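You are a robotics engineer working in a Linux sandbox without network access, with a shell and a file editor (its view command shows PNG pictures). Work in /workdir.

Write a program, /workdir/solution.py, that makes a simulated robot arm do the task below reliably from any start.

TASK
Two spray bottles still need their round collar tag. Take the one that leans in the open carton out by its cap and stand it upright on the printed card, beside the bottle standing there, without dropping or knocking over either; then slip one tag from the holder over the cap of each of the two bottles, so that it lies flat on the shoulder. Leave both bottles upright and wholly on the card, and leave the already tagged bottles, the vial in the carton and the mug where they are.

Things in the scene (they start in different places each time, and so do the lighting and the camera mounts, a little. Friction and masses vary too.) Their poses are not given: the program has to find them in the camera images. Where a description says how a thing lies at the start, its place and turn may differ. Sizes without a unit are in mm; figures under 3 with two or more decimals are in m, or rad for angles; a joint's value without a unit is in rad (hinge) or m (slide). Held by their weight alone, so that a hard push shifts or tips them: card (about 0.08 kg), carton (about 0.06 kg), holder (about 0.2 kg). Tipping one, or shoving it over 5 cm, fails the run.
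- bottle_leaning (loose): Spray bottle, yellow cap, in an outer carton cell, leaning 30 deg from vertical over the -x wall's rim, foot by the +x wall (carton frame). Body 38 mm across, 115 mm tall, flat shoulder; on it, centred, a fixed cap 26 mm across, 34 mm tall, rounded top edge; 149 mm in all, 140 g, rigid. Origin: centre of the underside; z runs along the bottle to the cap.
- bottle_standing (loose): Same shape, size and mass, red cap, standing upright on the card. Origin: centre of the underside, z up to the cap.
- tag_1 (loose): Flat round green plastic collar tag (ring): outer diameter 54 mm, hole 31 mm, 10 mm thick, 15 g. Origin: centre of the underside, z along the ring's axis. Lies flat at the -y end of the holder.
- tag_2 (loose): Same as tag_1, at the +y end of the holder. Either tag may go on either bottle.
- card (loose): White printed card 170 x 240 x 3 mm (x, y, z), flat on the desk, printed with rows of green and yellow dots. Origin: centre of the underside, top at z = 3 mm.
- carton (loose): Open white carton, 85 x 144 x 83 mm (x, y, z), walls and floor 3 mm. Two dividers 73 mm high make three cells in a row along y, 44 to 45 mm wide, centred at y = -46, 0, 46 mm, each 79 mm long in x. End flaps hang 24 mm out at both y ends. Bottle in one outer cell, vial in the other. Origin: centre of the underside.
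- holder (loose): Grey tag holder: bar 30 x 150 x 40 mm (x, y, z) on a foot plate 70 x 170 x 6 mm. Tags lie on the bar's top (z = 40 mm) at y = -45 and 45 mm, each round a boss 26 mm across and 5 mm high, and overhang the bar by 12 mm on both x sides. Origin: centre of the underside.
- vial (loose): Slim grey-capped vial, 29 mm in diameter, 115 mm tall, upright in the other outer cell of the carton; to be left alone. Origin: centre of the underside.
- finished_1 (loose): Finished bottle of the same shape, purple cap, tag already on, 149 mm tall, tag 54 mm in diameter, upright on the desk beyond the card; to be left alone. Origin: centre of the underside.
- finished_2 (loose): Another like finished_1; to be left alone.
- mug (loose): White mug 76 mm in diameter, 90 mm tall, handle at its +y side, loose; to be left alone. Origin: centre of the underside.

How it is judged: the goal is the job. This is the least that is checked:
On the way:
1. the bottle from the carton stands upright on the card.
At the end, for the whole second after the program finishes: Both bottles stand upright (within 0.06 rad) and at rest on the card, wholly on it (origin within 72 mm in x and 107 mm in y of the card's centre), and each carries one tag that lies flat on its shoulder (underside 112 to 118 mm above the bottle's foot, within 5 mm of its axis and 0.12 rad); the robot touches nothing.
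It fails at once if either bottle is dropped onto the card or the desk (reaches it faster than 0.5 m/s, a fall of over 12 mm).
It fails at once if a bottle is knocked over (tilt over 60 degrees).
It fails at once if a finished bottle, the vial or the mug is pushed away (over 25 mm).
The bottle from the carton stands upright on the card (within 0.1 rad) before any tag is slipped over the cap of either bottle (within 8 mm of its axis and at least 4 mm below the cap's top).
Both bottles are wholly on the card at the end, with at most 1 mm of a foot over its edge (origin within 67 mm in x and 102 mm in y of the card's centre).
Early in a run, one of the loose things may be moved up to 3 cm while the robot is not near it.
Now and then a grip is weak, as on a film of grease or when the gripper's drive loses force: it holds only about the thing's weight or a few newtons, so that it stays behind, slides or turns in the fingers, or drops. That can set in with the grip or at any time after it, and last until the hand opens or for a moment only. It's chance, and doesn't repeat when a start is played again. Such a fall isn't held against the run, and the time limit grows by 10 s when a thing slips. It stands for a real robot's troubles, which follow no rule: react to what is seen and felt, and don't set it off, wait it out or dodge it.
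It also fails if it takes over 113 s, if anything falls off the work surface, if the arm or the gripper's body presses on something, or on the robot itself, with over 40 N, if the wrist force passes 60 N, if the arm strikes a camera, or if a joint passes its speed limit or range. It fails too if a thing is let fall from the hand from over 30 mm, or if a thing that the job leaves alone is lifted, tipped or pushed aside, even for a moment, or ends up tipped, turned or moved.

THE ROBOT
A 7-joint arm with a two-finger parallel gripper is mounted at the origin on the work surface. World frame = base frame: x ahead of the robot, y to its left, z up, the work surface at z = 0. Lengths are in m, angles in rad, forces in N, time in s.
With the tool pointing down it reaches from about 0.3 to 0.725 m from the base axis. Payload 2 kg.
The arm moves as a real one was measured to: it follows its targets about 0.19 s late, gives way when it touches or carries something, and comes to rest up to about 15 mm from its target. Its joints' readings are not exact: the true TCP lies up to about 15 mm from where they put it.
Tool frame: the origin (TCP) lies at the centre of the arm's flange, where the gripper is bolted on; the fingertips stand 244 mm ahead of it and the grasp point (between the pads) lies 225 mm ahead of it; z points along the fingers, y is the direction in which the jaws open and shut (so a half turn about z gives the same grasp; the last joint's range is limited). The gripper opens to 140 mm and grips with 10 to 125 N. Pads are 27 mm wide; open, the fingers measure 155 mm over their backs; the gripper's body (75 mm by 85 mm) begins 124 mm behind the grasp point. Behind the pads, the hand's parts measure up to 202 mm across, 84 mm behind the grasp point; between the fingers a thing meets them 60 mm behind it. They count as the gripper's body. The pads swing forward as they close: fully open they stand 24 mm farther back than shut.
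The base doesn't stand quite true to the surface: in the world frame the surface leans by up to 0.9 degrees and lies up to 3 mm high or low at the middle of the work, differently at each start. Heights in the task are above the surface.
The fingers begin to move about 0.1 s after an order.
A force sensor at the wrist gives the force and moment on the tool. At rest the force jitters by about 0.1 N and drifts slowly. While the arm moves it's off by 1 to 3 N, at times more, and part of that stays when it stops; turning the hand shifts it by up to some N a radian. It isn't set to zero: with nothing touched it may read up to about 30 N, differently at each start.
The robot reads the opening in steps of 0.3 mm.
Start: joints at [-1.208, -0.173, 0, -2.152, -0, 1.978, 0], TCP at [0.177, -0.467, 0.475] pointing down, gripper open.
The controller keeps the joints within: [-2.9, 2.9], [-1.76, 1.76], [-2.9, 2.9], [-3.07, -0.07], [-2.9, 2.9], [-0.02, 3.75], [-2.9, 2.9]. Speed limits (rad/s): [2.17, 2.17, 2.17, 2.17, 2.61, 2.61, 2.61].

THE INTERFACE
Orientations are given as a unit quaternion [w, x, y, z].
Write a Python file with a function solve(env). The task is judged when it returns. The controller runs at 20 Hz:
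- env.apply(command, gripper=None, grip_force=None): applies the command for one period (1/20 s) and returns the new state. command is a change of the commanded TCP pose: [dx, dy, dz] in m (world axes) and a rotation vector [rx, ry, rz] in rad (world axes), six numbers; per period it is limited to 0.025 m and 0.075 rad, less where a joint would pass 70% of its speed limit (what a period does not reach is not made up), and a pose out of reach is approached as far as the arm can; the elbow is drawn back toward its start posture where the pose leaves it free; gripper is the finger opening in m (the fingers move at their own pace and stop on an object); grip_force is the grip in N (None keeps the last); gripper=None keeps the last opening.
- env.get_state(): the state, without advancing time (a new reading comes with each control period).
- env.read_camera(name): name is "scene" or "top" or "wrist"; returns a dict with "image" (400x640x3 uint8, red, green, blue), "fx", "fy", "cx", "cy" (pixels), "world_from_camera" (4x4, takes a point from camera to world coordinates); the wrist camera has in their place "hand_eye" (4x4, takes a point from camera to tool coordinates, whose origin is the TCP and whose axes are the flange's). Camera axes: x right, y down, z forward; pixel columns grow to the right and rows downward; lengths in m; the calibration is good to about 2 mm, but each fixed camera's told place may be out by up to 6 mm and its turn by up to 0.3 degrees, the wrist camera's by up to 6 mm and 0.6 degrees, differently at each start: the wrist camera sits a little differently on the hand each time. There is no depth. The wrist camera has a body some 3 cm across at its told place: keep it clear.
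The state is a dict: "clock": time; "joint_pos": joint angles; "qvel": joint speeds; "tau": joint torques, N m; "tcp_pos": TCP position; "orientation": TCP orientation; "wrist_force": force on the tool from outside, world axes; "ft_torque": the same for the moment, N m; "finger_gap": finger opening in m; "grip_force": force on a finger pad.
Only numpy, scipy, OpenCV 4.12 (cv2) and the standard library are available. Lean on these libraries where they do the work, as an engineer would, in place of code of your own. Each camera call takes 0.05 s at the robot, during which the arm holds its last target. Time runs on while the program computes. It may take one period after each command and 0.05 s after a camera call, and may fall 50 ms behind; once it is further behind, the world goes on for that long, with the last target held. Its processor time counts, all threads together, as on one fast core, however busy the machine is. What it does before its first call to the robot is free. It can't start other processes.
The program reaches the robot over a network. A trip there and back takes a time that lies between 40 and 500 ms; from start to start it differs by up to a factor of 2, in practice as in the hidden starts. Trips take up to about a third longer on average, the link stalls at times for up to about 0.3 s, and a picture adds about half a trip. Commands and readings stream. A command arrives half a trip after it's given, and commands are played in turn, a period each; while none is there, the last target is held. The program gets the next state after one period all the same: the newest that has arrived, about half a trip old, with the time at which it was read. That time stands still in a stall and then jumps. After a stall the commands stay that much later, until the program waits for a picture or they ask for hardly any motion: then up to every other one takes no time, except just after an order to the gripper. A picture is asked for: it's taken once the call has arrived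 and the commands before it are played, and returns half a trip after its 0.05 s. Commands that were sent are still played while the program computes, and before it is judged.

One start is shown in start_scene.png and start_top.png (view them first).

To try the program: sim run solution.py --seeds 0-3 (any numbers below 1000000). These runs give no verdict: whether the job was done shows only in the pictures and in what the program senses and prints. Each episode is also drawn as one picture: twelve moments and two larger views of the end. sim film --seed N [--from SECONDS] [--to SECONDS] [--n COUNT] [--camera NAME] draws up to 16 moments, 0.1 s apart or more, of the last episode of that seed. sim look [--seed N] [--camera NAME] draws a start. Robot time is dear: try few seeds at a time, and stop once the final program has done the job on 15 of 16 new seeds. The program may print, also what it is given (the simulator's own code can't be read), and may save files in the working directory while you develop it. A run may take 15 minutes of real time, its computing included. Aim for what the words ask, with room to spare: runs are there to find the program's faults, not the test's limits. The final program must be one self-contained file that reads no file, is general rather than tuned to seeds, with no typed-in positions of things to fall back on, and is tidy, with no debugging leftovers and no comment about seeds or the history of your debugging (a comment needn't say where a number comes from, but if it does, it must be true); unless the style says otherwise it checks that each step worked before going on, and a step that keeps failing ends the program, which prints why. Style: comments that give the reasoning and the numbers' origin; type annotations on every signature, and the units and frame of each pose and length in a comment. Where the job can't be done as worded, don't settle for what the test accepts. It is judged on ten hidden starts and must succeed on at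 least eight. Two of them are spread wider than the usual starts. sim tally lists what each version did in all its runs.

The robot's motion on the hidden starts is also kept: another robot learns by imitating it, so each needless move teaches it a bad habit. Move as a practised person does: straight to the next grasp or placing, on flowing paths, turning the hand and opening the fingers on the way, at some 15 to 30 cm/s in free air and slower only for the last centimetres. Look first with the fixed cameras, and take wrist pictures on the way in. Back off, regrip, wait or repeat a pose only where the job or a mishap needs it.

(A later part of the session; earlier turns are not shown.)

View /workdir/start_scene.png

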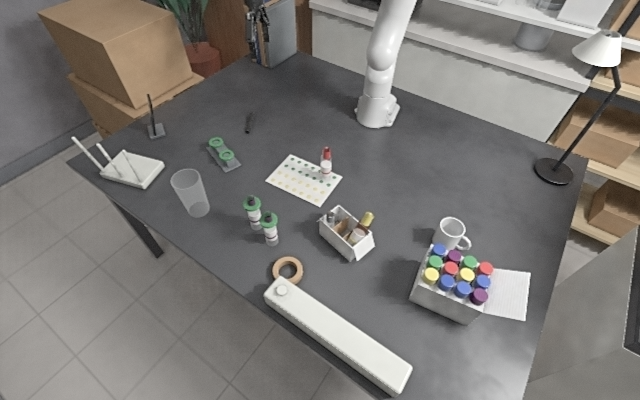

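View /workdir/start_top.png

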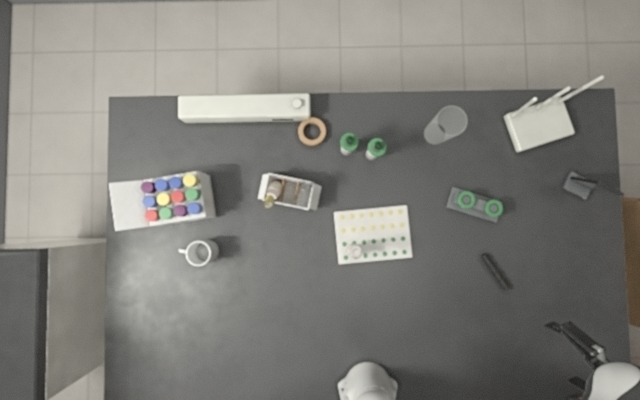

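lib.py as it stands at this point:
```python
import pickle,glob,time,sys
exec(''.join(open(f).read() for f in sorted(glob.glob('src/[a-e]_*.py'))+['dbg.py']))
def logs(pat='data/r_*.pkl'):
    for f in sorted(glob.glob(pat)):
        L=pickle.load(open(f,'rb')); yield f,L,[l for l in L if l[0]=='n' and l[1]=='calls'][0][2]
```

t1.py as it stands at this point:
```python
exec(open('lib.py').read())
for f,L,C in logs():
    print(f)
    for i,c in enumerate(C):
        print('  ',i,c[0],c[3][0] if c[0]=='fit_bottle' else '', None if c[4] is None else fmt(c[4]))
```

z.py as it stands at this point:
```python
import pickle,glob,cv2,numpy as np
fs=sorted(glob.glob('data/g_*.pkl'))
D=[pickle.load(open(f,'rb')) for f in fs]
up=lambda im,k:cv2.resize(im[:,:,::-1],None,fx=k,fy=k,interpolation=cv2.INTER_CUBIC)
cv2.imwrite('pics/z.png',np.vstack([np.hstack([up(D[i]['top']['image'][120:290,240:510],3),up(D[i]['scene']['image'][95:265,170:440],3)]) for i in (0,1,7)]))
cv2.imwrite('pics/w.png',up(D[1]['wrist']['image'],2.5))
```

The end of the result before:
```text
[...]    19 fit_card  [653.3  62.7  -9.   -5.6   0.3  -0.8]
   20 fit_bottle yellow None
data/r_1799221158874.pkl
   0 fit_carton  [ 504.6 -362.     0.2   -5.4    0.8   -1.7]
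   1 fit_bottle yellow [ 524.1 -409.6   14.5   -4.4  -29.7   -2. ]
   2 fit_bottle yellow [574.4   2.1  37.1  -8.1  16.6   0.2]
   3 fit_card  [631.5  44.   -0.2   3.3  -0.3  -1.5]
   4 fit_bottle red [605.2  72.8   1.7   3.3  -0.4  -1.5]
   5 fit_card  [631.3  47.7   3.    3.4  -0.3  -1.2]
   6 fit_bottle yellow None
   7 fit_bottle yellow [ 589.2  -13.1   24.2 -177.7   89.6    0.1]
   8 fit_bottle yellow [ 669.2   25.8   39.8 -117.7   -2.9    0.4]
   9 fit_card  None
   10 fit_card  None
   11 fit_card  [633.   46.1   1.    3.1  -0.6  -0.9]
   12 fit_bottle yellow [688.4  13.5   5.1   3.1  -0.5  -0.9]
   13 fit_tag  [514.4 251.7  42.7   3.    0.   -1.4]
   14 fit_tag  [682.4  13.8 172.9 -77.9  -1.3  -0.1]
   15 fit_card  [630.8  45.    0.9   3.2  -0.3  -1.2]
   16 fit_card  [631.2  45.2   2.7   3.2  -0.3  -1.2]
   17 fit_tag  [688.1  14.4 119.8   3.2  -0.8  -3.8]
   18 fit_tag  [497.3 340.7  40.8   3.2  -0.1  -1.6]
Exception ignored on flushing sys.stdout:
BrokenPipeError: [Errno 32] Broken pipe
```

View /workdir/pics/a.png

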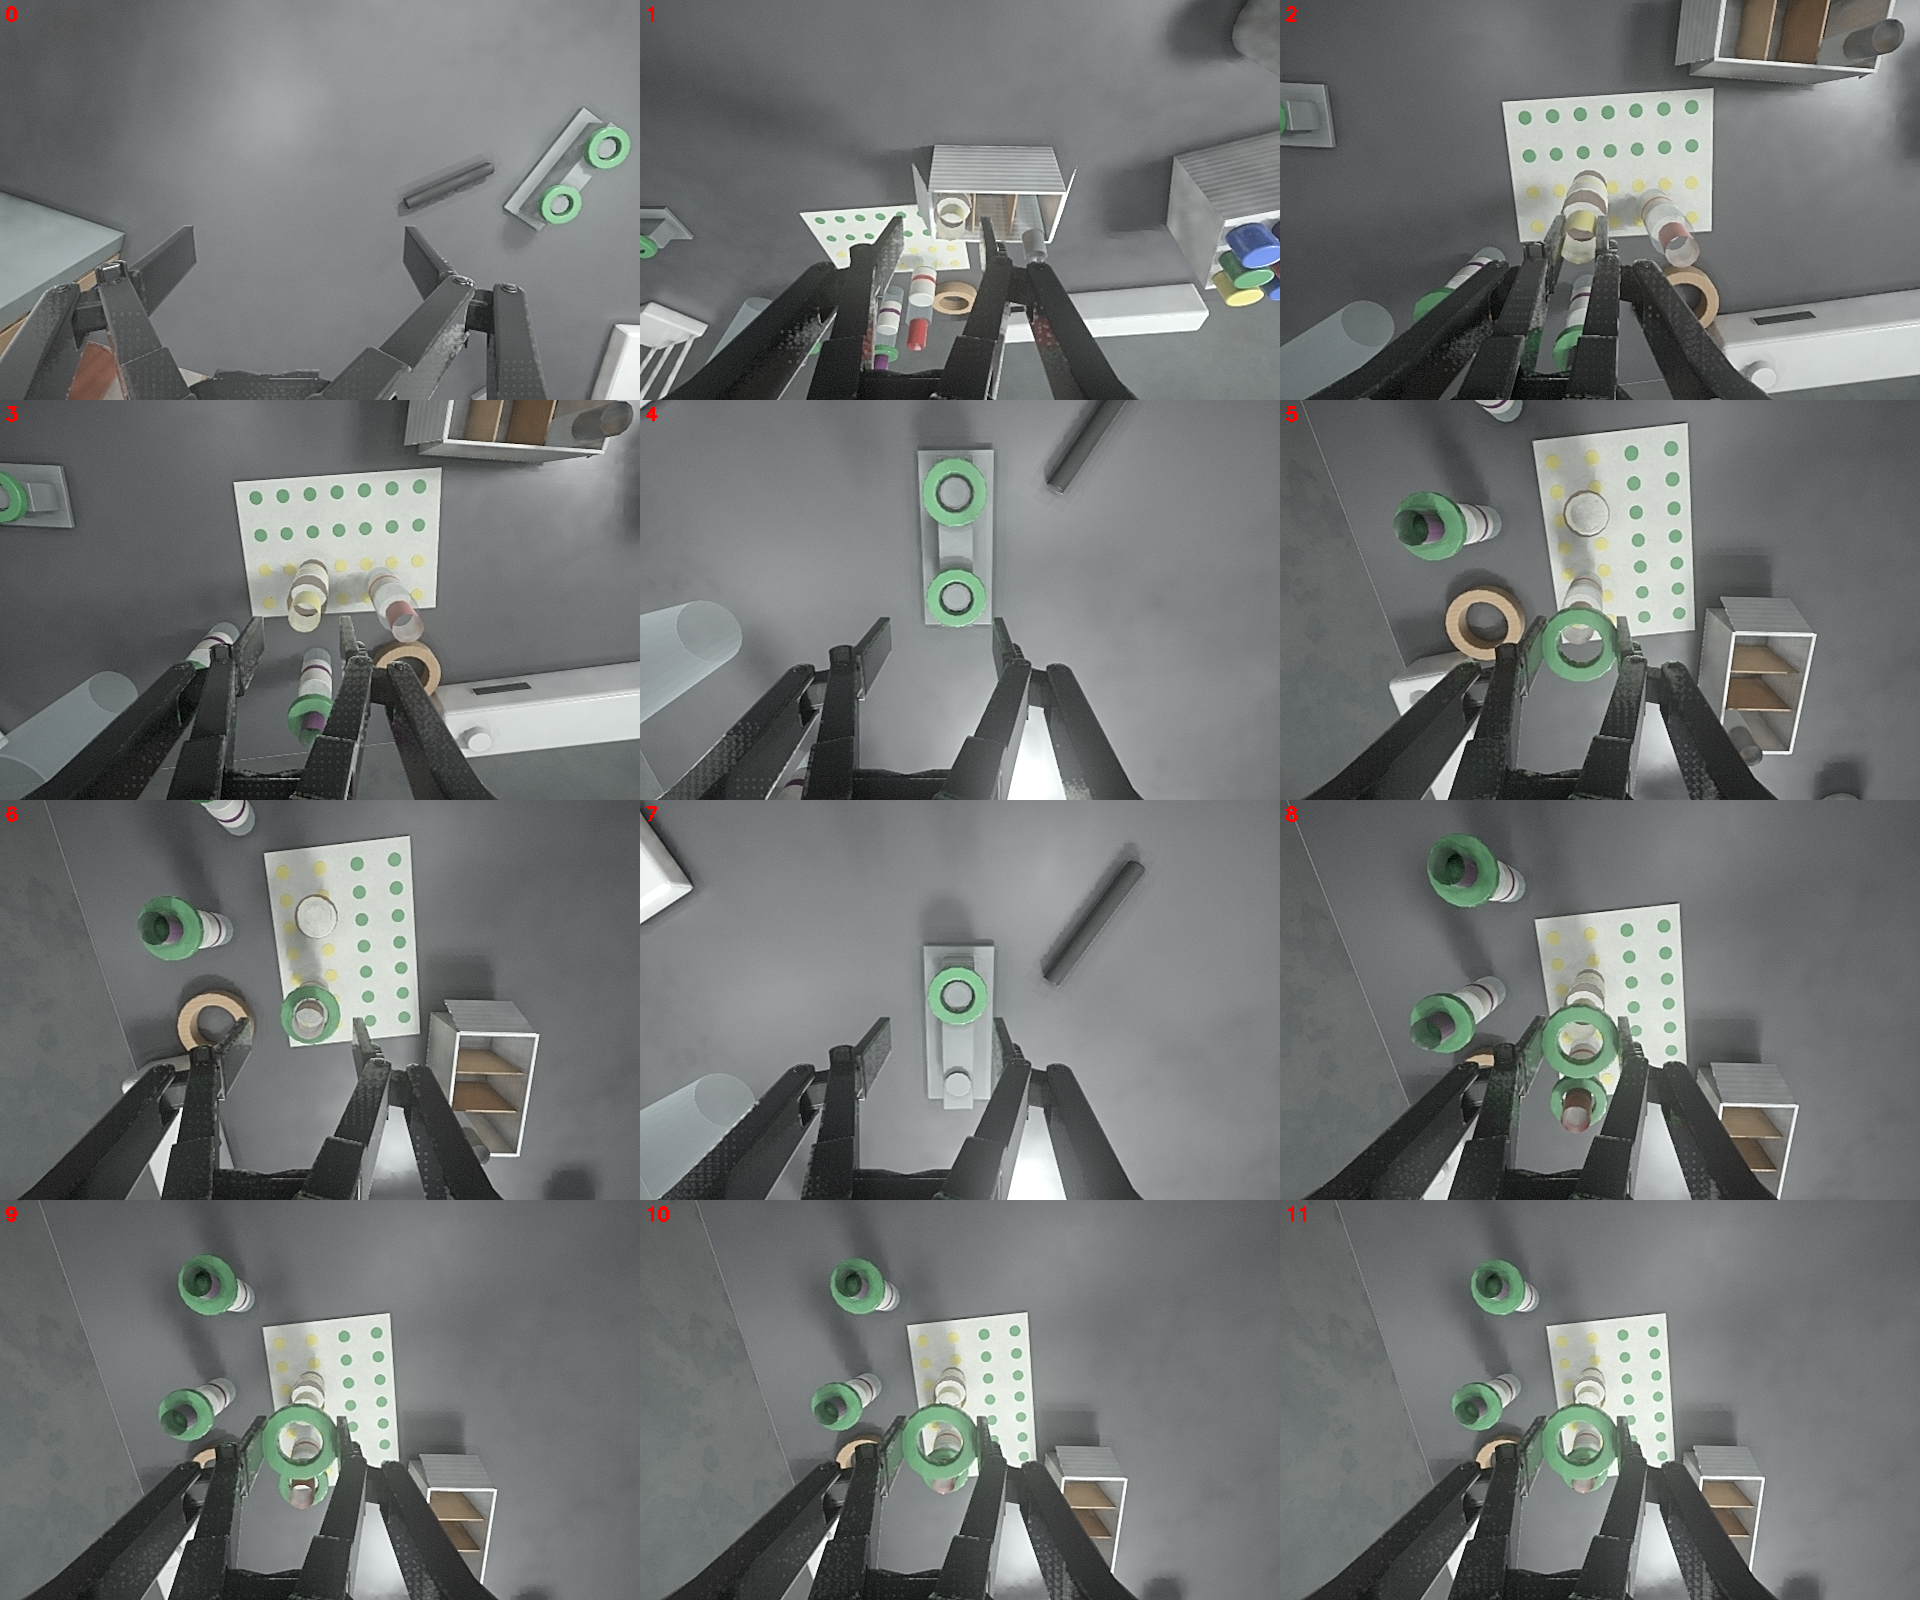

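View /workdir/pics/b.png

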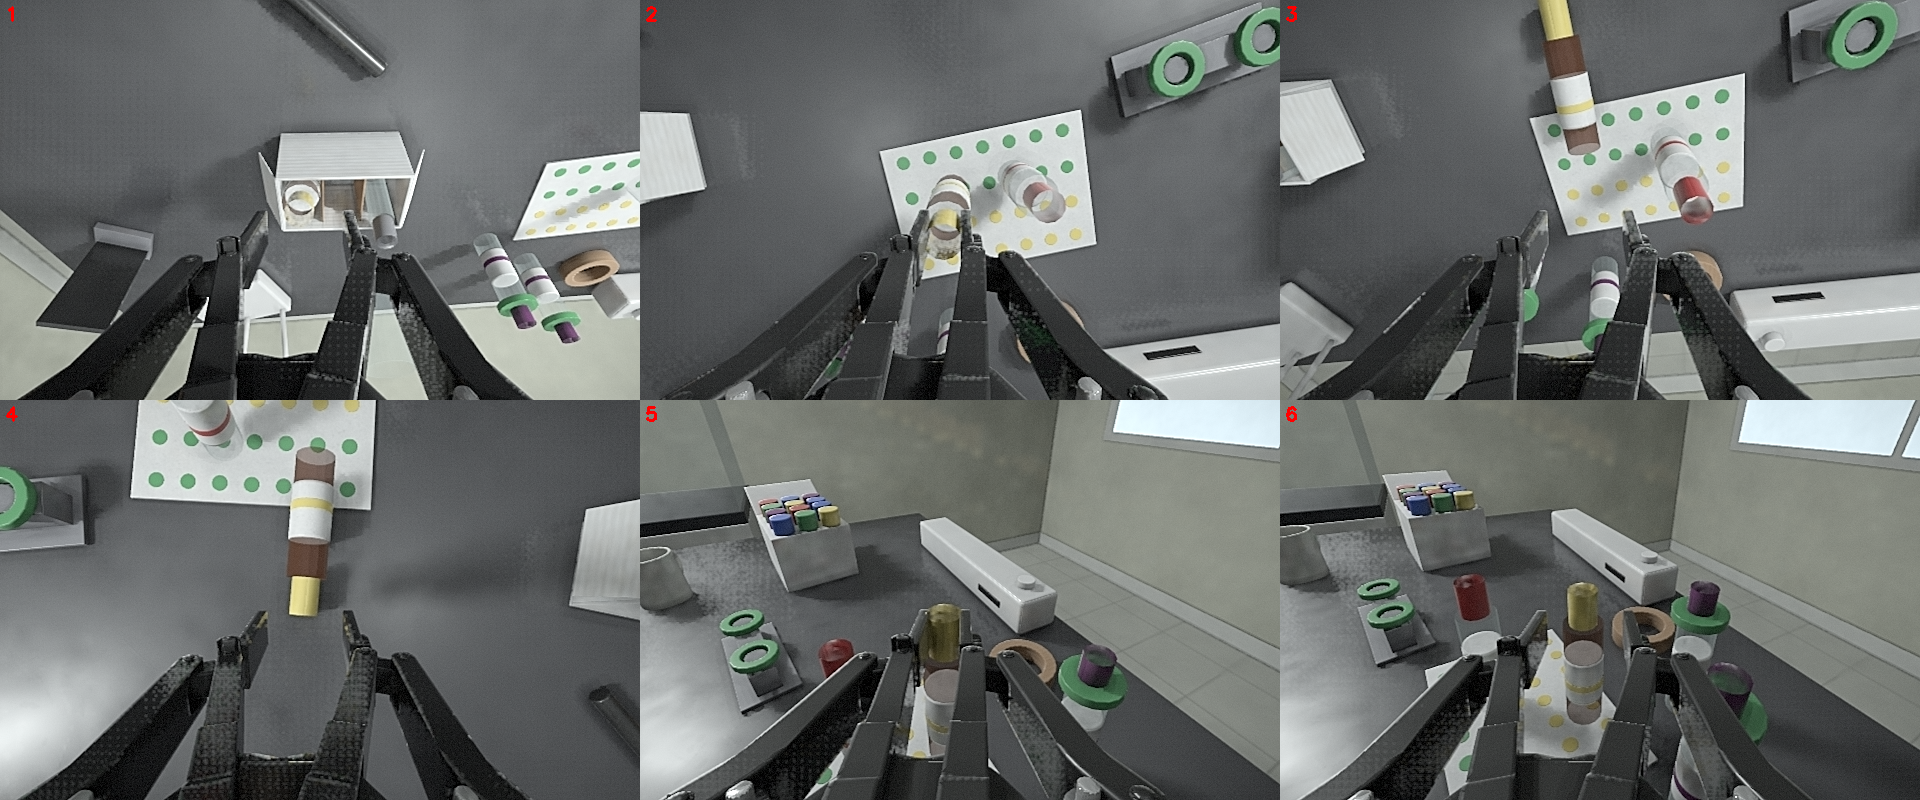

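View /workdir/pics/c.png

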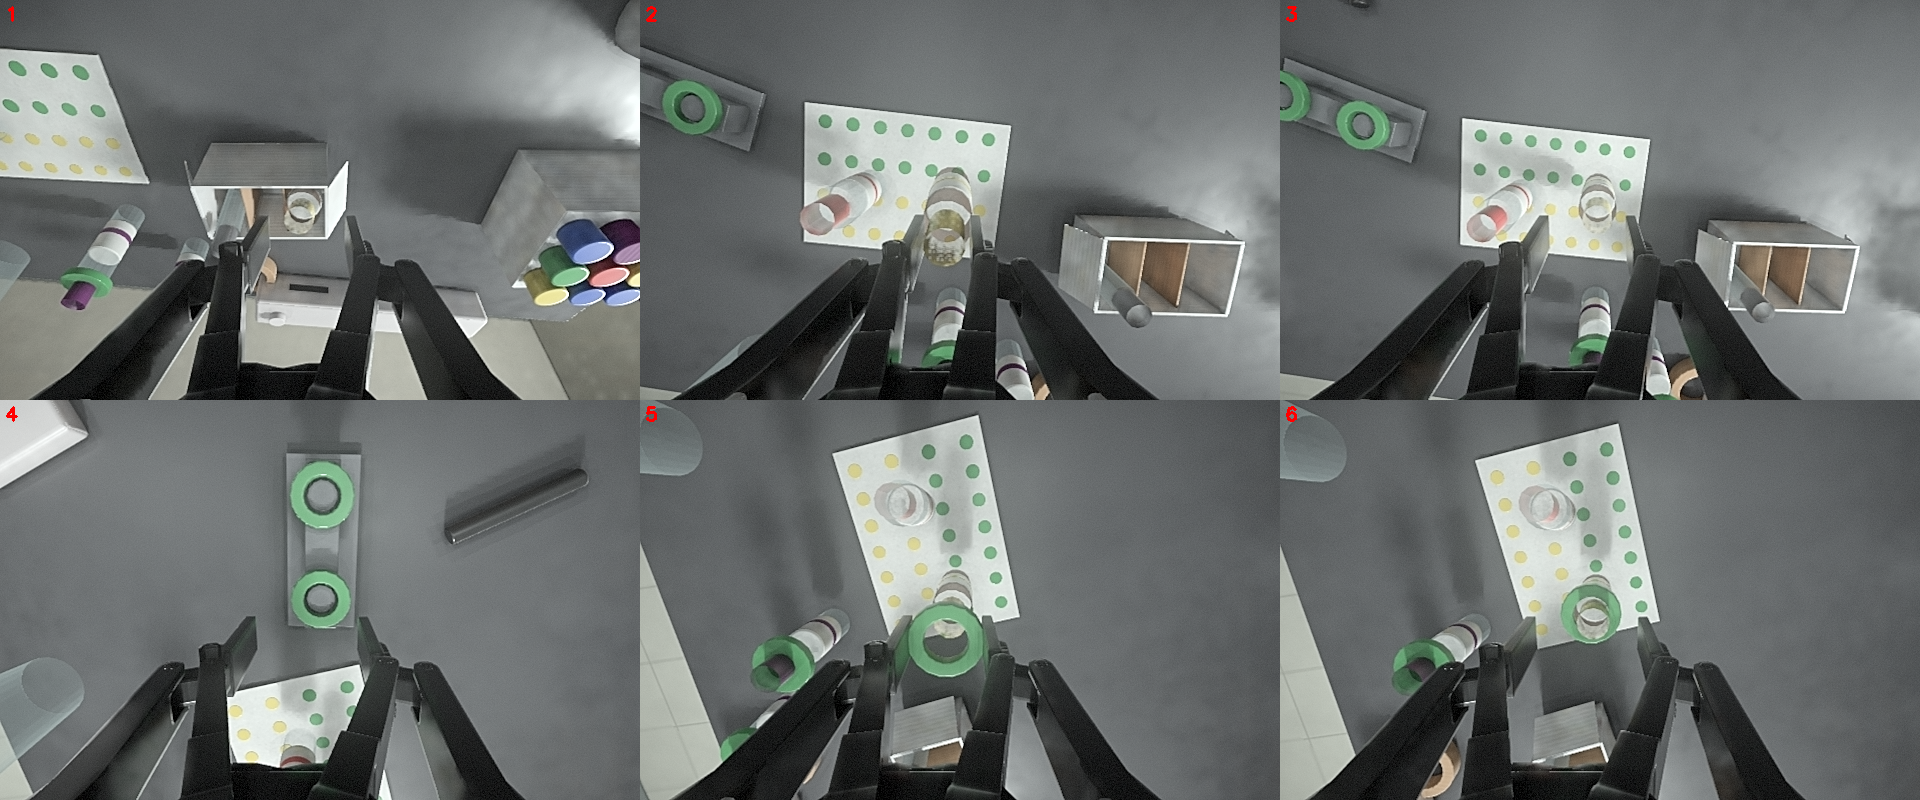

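```bash
cd /workdir; ls old | head -50; cat > t2.py <<'E'
exec(open('lib.py').read())
o=[]
for pat in ('old/r_*.pkl','data/r_*.pkl'):
  for f,L,C in logs(pat):
    n=0
    for i,c in enumerate(C):
        if c[0]=='fit_bottle' and len(c[3][1])>10 and c[4] is not None:
            v=View(c[1],c[2]); p=c[3][1][len(c[3][1])//2]
            cx,cy=np.round(v.project(transform(p,[0,0,.1]))).astype(int)
            im=c[1]['image'][max(cy-70,0):cy+70,cx-40:cx+40,::-1]
            if im.shape[:2]!=(140,80): continue
            im=cv2.resize(im,None,fx=3,fy=3,interpolation=cv2.INTER_CUBIC); cv2.putText(im,f[-10:-4]+' %.0f'%fmt(np.linalg.inv(p)@c[4])[4],(3,14),0,.5,(0,0,255),1); o.append(im)
print(len(o)); o=o[-24:]
while len(o)%8:o.append(o[0]*0)
cv2.imwrite('pics/z.png',np.vstack([np.hstack(o[i:i+8]) for i in range(0,len(o),8)]))
E
python t2.py
```

View /workdir/pics/z.png

```text
r_1799218880401.pkl
r_1799218883853.pkl
r_1799218887572.pkl
r_1799219411668.pkl
r_1799219412828.pkl
r_1799219422885.pkl
r_1799219423073.pkl
r_1799219501176.pkl
r_1799219502429.pkl
r_1799219974717.pkl
r_1799220135209.pkl
r_1799220381946.pkl
r_1799220389904.pkl
r_1799220461162.pkl
r_1799220801118.pkl
r_1799220835753.pkl
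13
```

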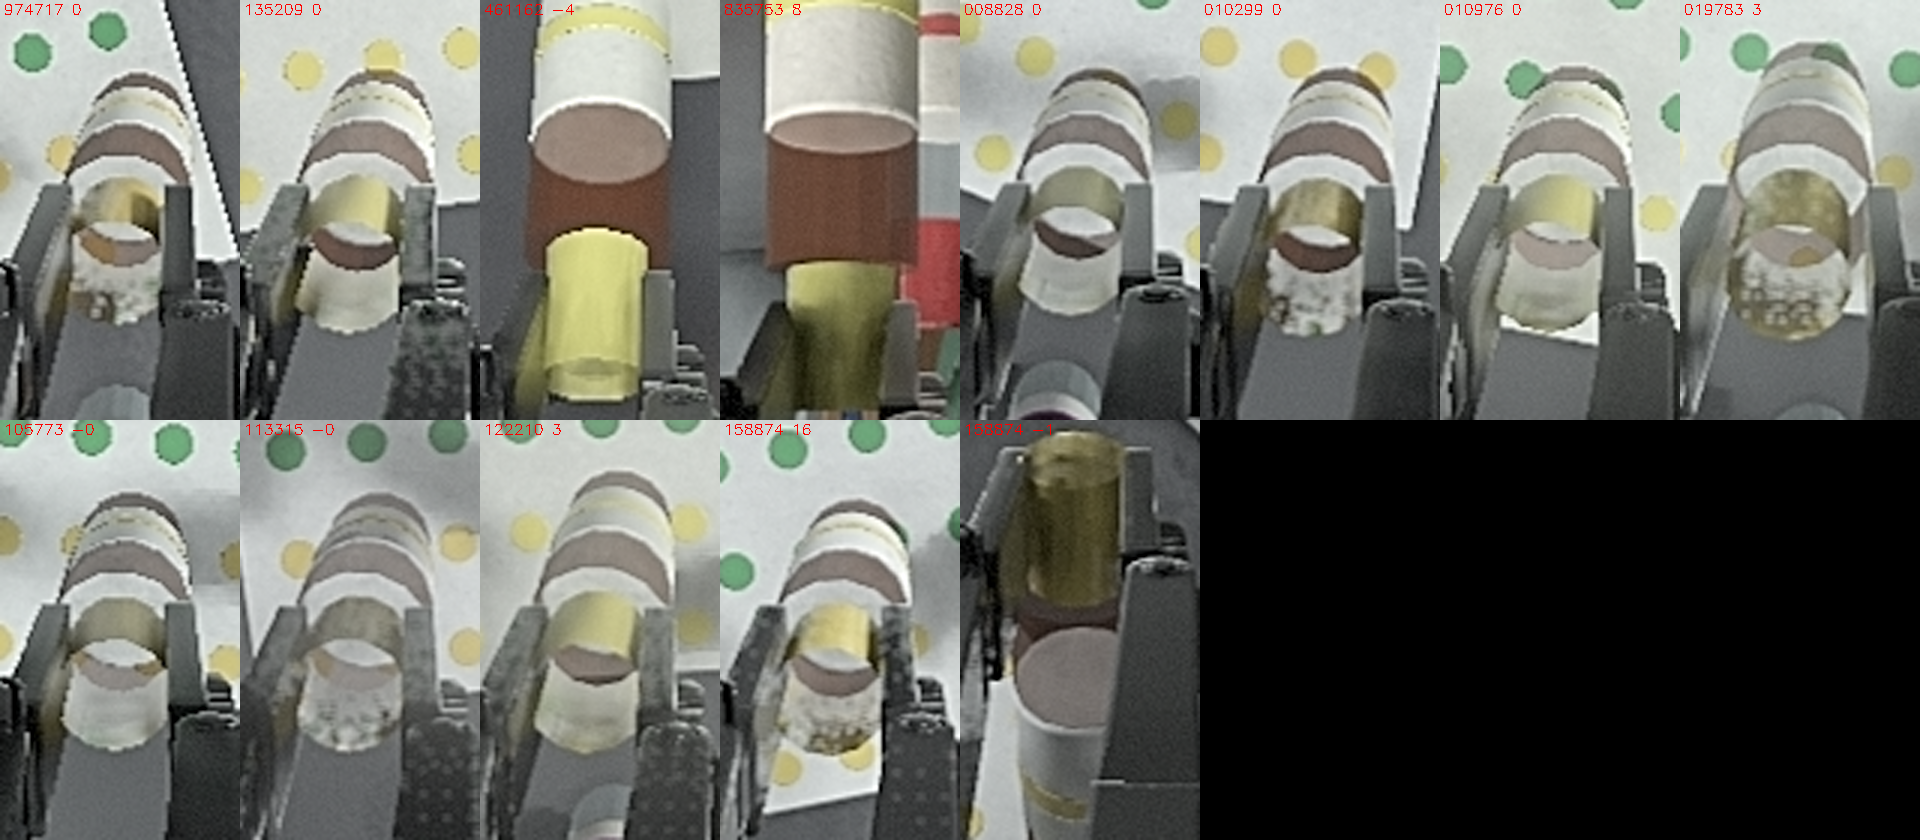

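```bash
cd /workdir; cat > t3.py <<'E'
exec(open('lib.py').read())
o=[]
for pat in ('data/r_*.pkl',):
  for f,L,C in logs(pat):
    for i,c in enumerate(C):
        if c[0]=='fit_bottle' and len(c[3][1])==1:
            v=View(c[1],c[2]); p=c[4] if c[4] is not None else c[3][1][0]
            cx,cy=np.round(v.project(transform(p,[0,0,.09]))).astype(int)
            im=c[1]['image'][max(cy-50,0):cy+50,cx-40:cx+40,::-1]
            if im.shape[:2]!=(100,80): continue
            im=cv2.resize(im,None,fx=3,fy=3,interpolation=cv2.INTER_CUBIC); cv2.putText(im,f[-10:-4]+' %d'%i,(3,14),0,.5,(0,0,255),1); o.append(im)
print(len(o)); o=o[-32:]
while len(o)%8:o.append(o[0]*0)
cv2.imwrite('pics/z.png',np.vstack([np.hstack(o[i:i+8]) for i in range(0,len(o),8)]))
for f,L,C in logs('data/r_1799221122210.pkl'):
    A=[l[3] for l in L if l[0]=='a']
    k=0
    for l in L:
        if l[0]=='c' and l[1]=='wrist': k+=1; print('PIC',k-1) if k>7 else 0
        if l[0]=='a' and k in(8,9) and round(l[3]['clock']*20)%2==0:
            s=l[3]; print(round(s['clock'],2),fmt(hand_of(s)),(s['wrist_force']-A[0]['wrist_force']).round(1),round(s['grip_force']),round(s['finger_gap']*1e3,1))
E
python t3.py | tail -75
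```

View /workdir/pics/z.png

```text
32.61 [ 509.9 -374.6   47.1   78.4    0.3   -0.6] [-1.2  0.6 -0.6] 0 73.9
32.68 [ 510.  -374.5   45.8   78.4    0.3   -0.6] [-1.3  0.4 -0.4] 0 73.9
32.73 [ 510.1 -374.4   45.5   78.4    0.2   -0.6] [-1.5  0.8 -0.3] 0 73.9
32.8 [ 510.2 -374.4   45.5   78.4    0.2   -0.7] [-1.2  0.6 -0.4] 0 57.8
32.9 [ 511.  -374.8   46.4   78.4    0.2   -0.8] [-1.2  0.4  0.1] 40 50.6
32.99 [ 511.  -374.6   46.1   78.3    0.2   -0.9] [-1.2  0.6 -0.5] 40 50.6
33.11 [ 511.1 -374.4   46.1   78.3    0.1   -0.9] [-1.   0.3 -0.2] 5 52.5
33.21 [ 511.  -374.5   46.1   78.3    0.1   -0.9] [-1.3  0.6 -0.5] 4 52.5
33.31 [ 511.1 -374.8   47.9   78.4    0.1   -0.9] [-1.5  0.3 -1.1] 4 52.5
33.41 [ 511.5 -374.2   54.9   78.5    0.    -0.8] [-1.2 -1.3 -1.7] 4 52.5
33.51 [ 514.1 -370.9   67.8   78.5    0.    -0.7] [-1.5 -0.6 -2.2] 4 52.5
33.59 [ 518.3 -363.8   80.8   78.4   -0.    -0.9] [-1.3 -1.6 -1.2] 4 52.5
33.7 [ 527.4 -347.7   97.6   78.4   -0.1   -1.1] [-2.2 -0.9 -1.4] 4 52.5
33.79 [ 537.7 -327.8  109.    78.5   -0.1   -1.3] [ 0.3 -0.2 -1.1] 4 52.5
33.91 [ 551.1 -297.4  119.1   78.6   -0.1   -1.3] [0.  2.1 2.5] 4 52.5
34.01 [ 561.7 -270.6  125.8   78.7   -0.2   -1.2] [-0.3  1.1 -0.8] 4 52.5
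34.11 [ 571.  -244.9  132.1   78.7   -0.2   -1.1] [-2.6  0.3 -0.6] 4 52.5
34.2 [ 578.4 -222.1  137.9   78.8   -0.2   -1. ] [-1.7  2.5 -1.2] 4 52.5
34.27 [ 584.6 -204.1  143.2   78.8   -0.3   -0.9] [-1.   0.   0.5] 4 52.5
34.38 [ 593.3 -180.2  150.8   78.7   -0.3   -0.9] [-1.2 -0.4 -0.3] 4 52.5
34.48 [ 602.4 -156.4  158.8   78.7   -0.3   -0.9] [ 0.3 -0.6  0.1] 4 52.5
34.52 [ 606.8 -144.5  162.8   78.7   -0.3   -0.9] [-0.9 -0.2 -1.1] 4 52.5
34.6 [ 612.9 -127.1  169.2   78.7   -0.3   -0.9] [-1.5  2.7 -0.8] 4 52.5
34.69 [ 620.2 -106.   177.2   78.7   -0.2   -0.9] [-2.1  0.7  1.2] 4 52.5
34.79 [628.7 -82.6 185.6  78.7  -0.2  -0.9] [-1.5 -0.3  0.7] 4 52.5
34.91 [639.2 -54.8 194.   78.7  -0.2  -1. ] [-1.1  0.2  0.8] 4 52.5
35.02 [649.2 -28.6 199.8  78.7  -0.2  -1. ] [-1.7  0.7  1.3] 4 52.5
35.11 [657.6  -7.2 202.9  78.8  -0.2  -1. ] [-2.2  2.2  2.7] 4 52.5
35.21 [665.9  12.8 203.7  78.8  -0.2  -1.1] [-1.1  1.6  0.3] 4 52.5
35.31 [672.9  26.4 201.3  78.8  -0.2  -1.2] [-1.2  3.1  0.9] 4 52.5
PIC 8
35.9 [677.8  27.6 181.4  78.2  -0.   -0.6] [-1.7  0.6 -0.5] 4 52.5
36.0 [677.9  27.9 181.4  78.2  -0.1  -0.6] [-1.5  0.5 -0.4] 4 52.5
36.09 [677.9  28.1 181.4  78.2  -0.1  -0.6] [-1.5  0.6 -0.3] 4 52.5
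36.17 [677.9  28.2 181.4  78.3  -0.1  -0.6] [-1.8  0.8 -0.1] 4 52.5
36.28 [677.9  28.1 181.4  78.3  -0.   -0.6] [-1.6  0.7 -0.4] 4 52.5
36.38 [677.9  27.8 181.4  78.2  -0.   -0.6] [-1.2  0.5 -0.7] 4 52.5
36.5 [678.9  27.5 181.2  78.2   0.1  -0.6] [-0.8  0.6  0.1] 4 52.5
36.6 [679.2  27.3 180.1  78.3   0.4  -0.4] [-1.2  0.4  0.7] 4 52.5
36.7 [679.7  27.2 177.4  78.4   0.8  -0.1] [-1.4  1.2 -1.2] 4 52.5
36.8 [680.8  27.4 173.3  78.5   1.2   0.1] [-0.6  0.3 -0.3] 4 52.5
36.88 [680.5  27.6 169.2  78.5   1.3   0.4] [-1.3  0.6  0.8] 4 52.5
37.0 [679.4  27.4 164.6  78.5   1.5   0.7] [-0.6  1.2 -0.4] 4 52.5
37.1 [679.1  27.  163.2  78.5   1.6   0.8] [-1.3  1.  -0.2] 4 52.5
37.19 [679.3  26.8 163.2  78.4   1.6   0.8] [-1.   0.7 -0.3] 4 52.5
37.29 [680.3  26.6 162.8  78.4   1.6   0.7] [-1.4  0.4 -0.7] 4 52.5
37.4 [681.7  26.5 160.7  78.4   1.6   0.5] [-1.2  0.5 -0.1] 4 52.5
37.48 [682.4  26.4 157.8  78.4   1.6   0.5] [-1.6  1.3  0. ] 4 52.5
37.61 [683.3  26.5 157.8  78.4   1.6   0.3] [-2.7  1.   6.9] 41 50.9
37.71 [683.8  26.5 157.9  78.4   1.7   0.2] [-2.6  0.8  7.3] 41 50.9
37.79 [684.3  26.5 157.8  78.5   1.7   0.1] [-3.   0.6  9.5] 41 50.9
37.9 [685.2  26.6 157.8  78.5   1.7  -0. ] [-3.5  0.9 12.9] 42 50.9
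38.0 [686.   26.6 157.9  78.5   1.7  -0.2] [-3.3  0.8 13.7] 42 50.9
38.1 [686.5  26.6 158.   78.5   1.7  -0.3] [-3.2  0.8 13.6] 42 50.9
38.21 [686.6  26.6 158.   78.5   1.7  -0.3] [-3.2  0.7 13.9] 42 50.9
38.3 [686.8  26.5 158.   78.5   1.8  -0.3] [-3.   0.7 13.9] 42 50.9
38.4 [686.8  26.4 158.   78.5   1.8  -0.4] [-3.4  0.8 14.3] 42 50.9
38.49 [686.9  26.5 158.   78.5   1.8  -0.4] [-3.2  0.8 14.3] 42 50.9
38.6 [687.   26.5 158.   78.5   1.8  -0.4] [-3.6  0.8 14.9] 42 50.9
38.68 [687.   26.5 158.   78.5   1.8  -0.4] [-3.6  1.  14.9] 42 50.9
38.79 [687.1  26.5 158.   78.4   1.8  -0.4] [-3.6  1.  14.9] 42 50.9
38.89 [687.1  26.6 158.   78.4   1.8  -0.4] [-3.5  0.8 14.8] 42 50.9
39.01 [687.1  26.6 158.   78.4   1.8  -0.4] [-3.5  1.  15.1] 42 50.9
39.09 [687.1  26.6 158.   78.4   1.8  -0.4] [-3.5  1.  14.9] 42 50.9
39.2 [687.1  26.6 158.1  78.4   1.8  -0.4] [-3.7  0.9 14.9] 42 50.9
39.3 [687.1  26.6 158.1  78.3   1.8  -0.4] [-3.5  1.2 14.8] 42 50.9
39.39 [687.1  26.6 158.1  78.3   1.8  -0.4] [-3.5  1.1 14.7] 42 50.9
39.6 [687.3  26.6 158.   78.3   1.8  -0.4] [-3.4  1.3 16. ] 42 50.9
39.69 [687.6  26.8 158.1  78.3   1.8  -0.5] [-3.2  1.2 15.8] 42 50.9
39.77 [687.1  26.8 158.2  78.3   1.8  -0.5] [-3.5  1.3 12.6] 42 50.9
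39.9 [686.2  26.6 158.7  78.3   1.9  -0.4] [-1.9  0.9  4.7] 41 50.9
39.99 [683.9  26.  159.5  78.3   2.   -0.1] [-1.5  1.5 -1.7] 41 50.9
PIC 9
PIC 10
PIC 11
```

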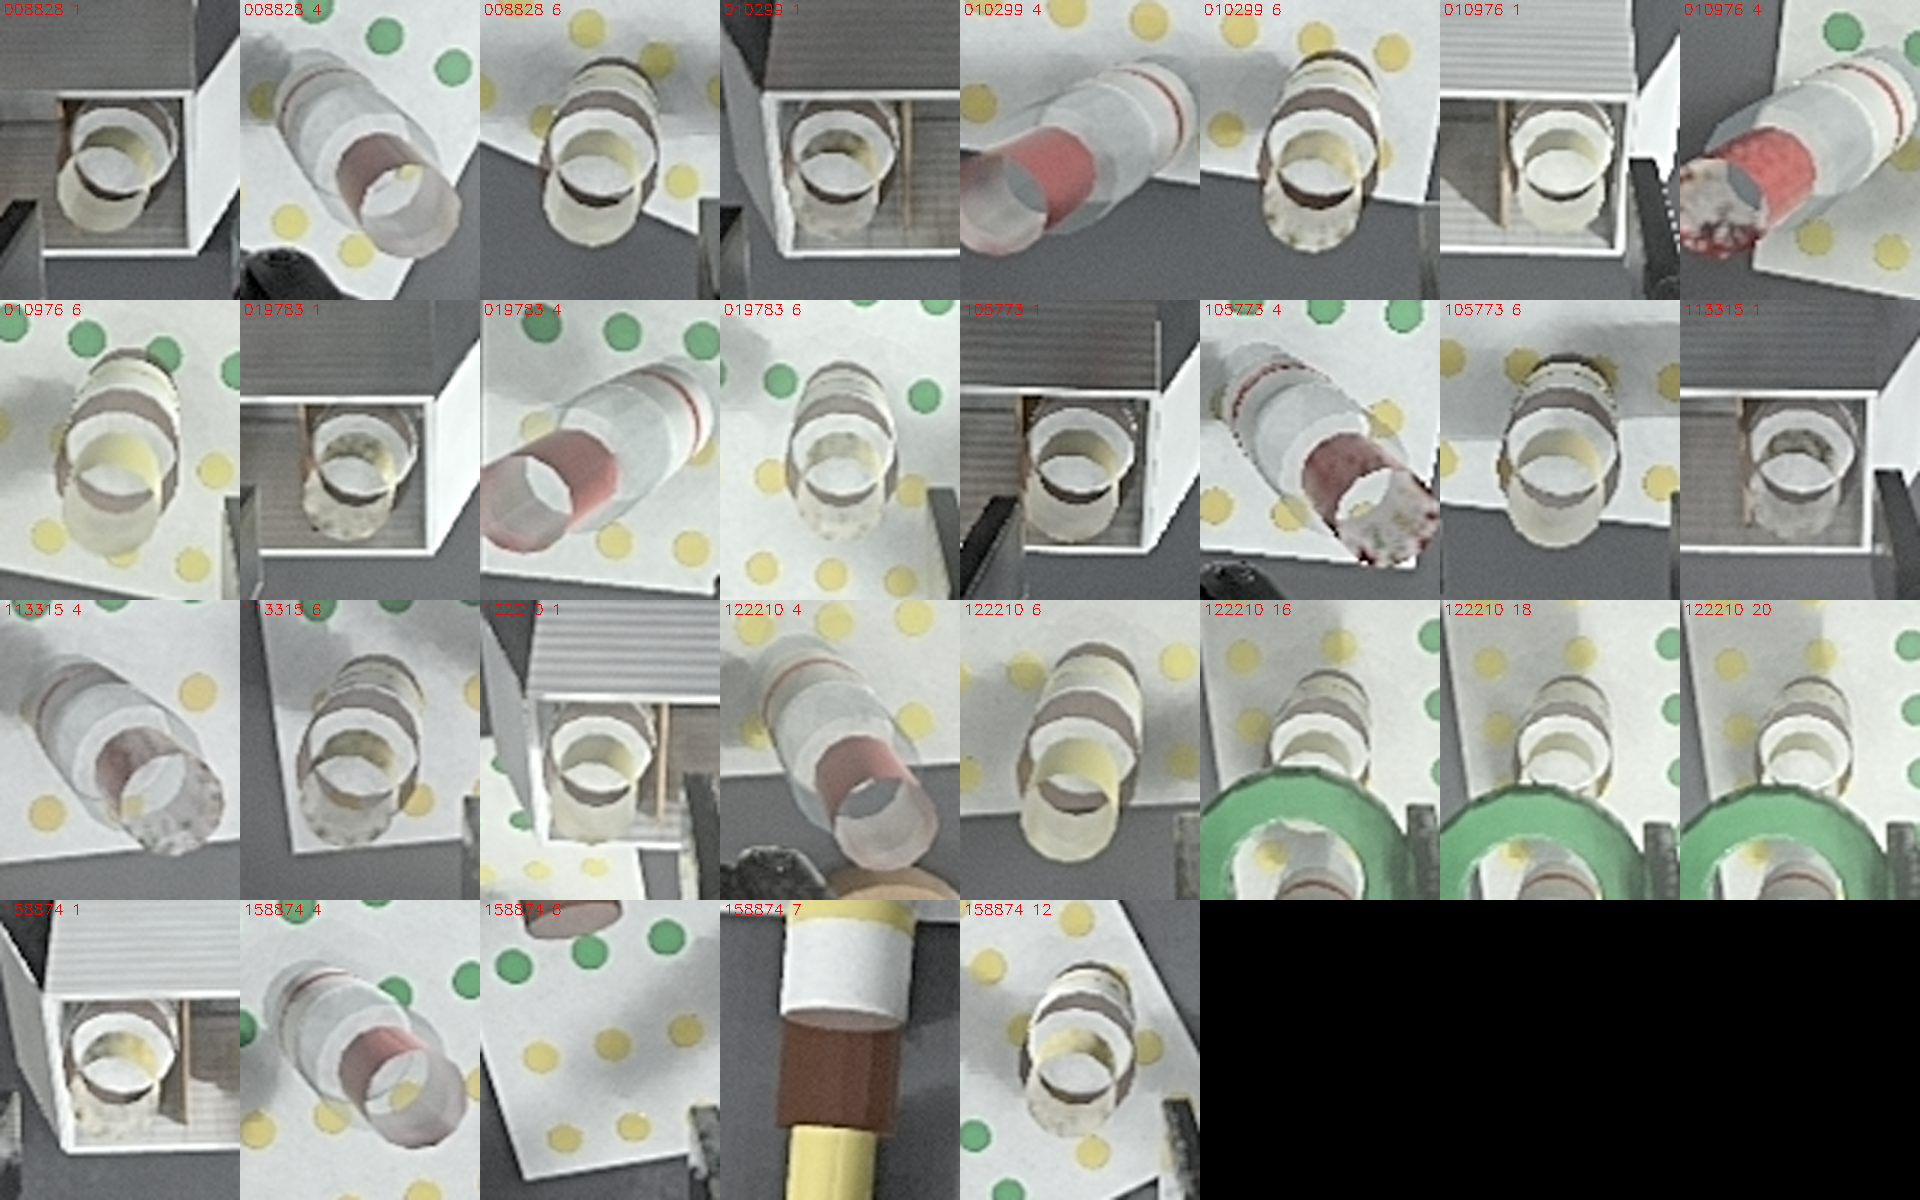

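```bash
cd /workdir; cat > t4.py <<'E'
exec(open('lib.py').read())
def ring(z,s,r=BODY_R):
    def f(eye):
        fa=np.arctan2(eye[1],eye[0]); return arc(r,z,fa+np.linspace(-.9,.9,16),s)
    return f
def best(v,p,s,zs):
    sc=[]
    for z in zs:
        e=ring(z,s)(v.eye_in(p)); px,n=edge_pixels(v,p,e); sc.append((sample(v.grey,px-.7*n)-sample(v.grey,px+.7*n)).mean())
    return round(zs[np.argmax(sc)]*1e3,1),round(max(sc))
for pat in ('old/r_*.pkl','data/r_*.pkl'):
  for f,L,C in logs(pat):
    for i,c in enumerate(C):
        if c[0]=='fit_bottle' and len(c[3][1])==1 and c[3][0]=='yellow' and c[4] is not None and i>2:
            v=View(c[1],c[2]); p=c[4]; e=v.eye_in(p)
            print(f[-10:-4],i,round(np.degrees(np.arctan2(np.hypot(*e[:2]),e[2]-.08))),best(v,p,1,np.arange(-.012,.012,.0002)),best(v,p,-1,np.arange(.012,.036,.0002)),best(v,p,1,np.arange(.065,.095,.0002)),best(v,p,-1,np.arange(.1,.124,.0002)))
E
python t4.py
```

```text
880401 6 16 (np.float64(3.0), 83) (np.float64(26.2), 101) (np.float64(82.2), 88) (np.float64(114.0), 99)
883853 6 15 (np.float64(2.8), 71) (np.float64(25.0), 38) (np.float64(80.6), 50) (np.float64(114.0), 83)
887572 6 15 (np.float64(3.4), 80) (np.float64(25.4), 87) (np.float64(81.2), 71) (np.float64(113.6), 77)
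411668 6 14 (np.float64(-0.4), 80) (np.float64(23.6), 63) (np.float64(80.4), 64) (np.float64(112.6), 89)
412828 6 14 (np.float64(5.2), 73) (np.float64(27.2), 78) (np.float64(81.8), 71) (np.float64(114.2), 80)
422885 6 14 (np.float64(-2.4), 73) (np.float64(21.8), 20) (np.float64(81.0), 44) (np.float64(112.8), 78)
423073 6 16 (np.float64(1.8), 99) (np.float64(23.8), 118) (np.float64(80.4), 98) (np.float64(115.0), 105)
501176 6 14 (np.float64(3.0), 82) (np.float64(24.4), 91) (np.float64(80.8), 78) (np.float64(112.8), 83)
502429 6 15 (np.float64(2.4), 82) (np.float64(24.0), 108) (np.float64(82.4), 85) (np.float64(114.8), 83)
974717 6 16 (np.float64(3.8), 101) (np.float64(24.8), 119) (np.float64(81.4), 94) (np.float64(113.8), 111)
135209 8 15 (np.float64(5.4), 89) (np.float64(25.8), 97) (np.float64(82.8), 75) (np.float64(115.4), 90)
135209 14 12 (np.float64(3.0), 86) (np.float64(24.4), 50) (np.float64(79.4), 53) (np.float64(113.8), 100)
461162 7 49 (np.float64(3.8), 73) (np.float64(31.2), 115) (np.float64(81.0), 93) (np.float64(119.6), 77)
835753 7 44 (np.float64(1.0), 89) (np.float64(28.8), 82) (np.float64(81.4), 66) (np.float64(121.2), 73)
008828 6 14 (np.float64(1.0), 65) (np.float64(22.2), 81) (np.float64(81.2), 63) (np.float64(113.8), 91)
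010299 6 15 (np.float64(3.2), 95) (np.float64(23.2), 100) (np.float64(81.2), 82) (np.float64(114.4), 106)
010976 6 16 (np.float64(3.0), 58) (np.float64(24.4), 79) (np.float64(82.0), 64) (np.float64(115.0), 69)
019783 6 13 (np.float64(1.8), 72) (np.float64(22.4), 47) (np.float64(80.4), 46) (np.float64(114.4), 74)
105773 6 14 (np.float64(-3.0), 53) (np.float64(22.2), 99) (np.float64(79.6), 54) (np.float64(113.8), 87)
113315 6 14 (np.float64(0.8), 65) (np.float64(23.8), 45) (np.float64(81.8), 46) (np.float64(113.4), 75)
122210 6 18 (np.float64(0.0), 67) (np.float64(24.0), 62) (np.float64(81.0), 60) (np.float64(114.0), 69)
158874 7 76 (np.float64(-1.0), 53) (np.float64(29.2), 89) (np.float64(80.8), 80) (np.float64(115.8), 88)
158874 12 13 (np.float64(1.6), 84) (np.float64(22.2), 76) (np.float64(82.2), 71) (np.float64(113.2), 87)
```

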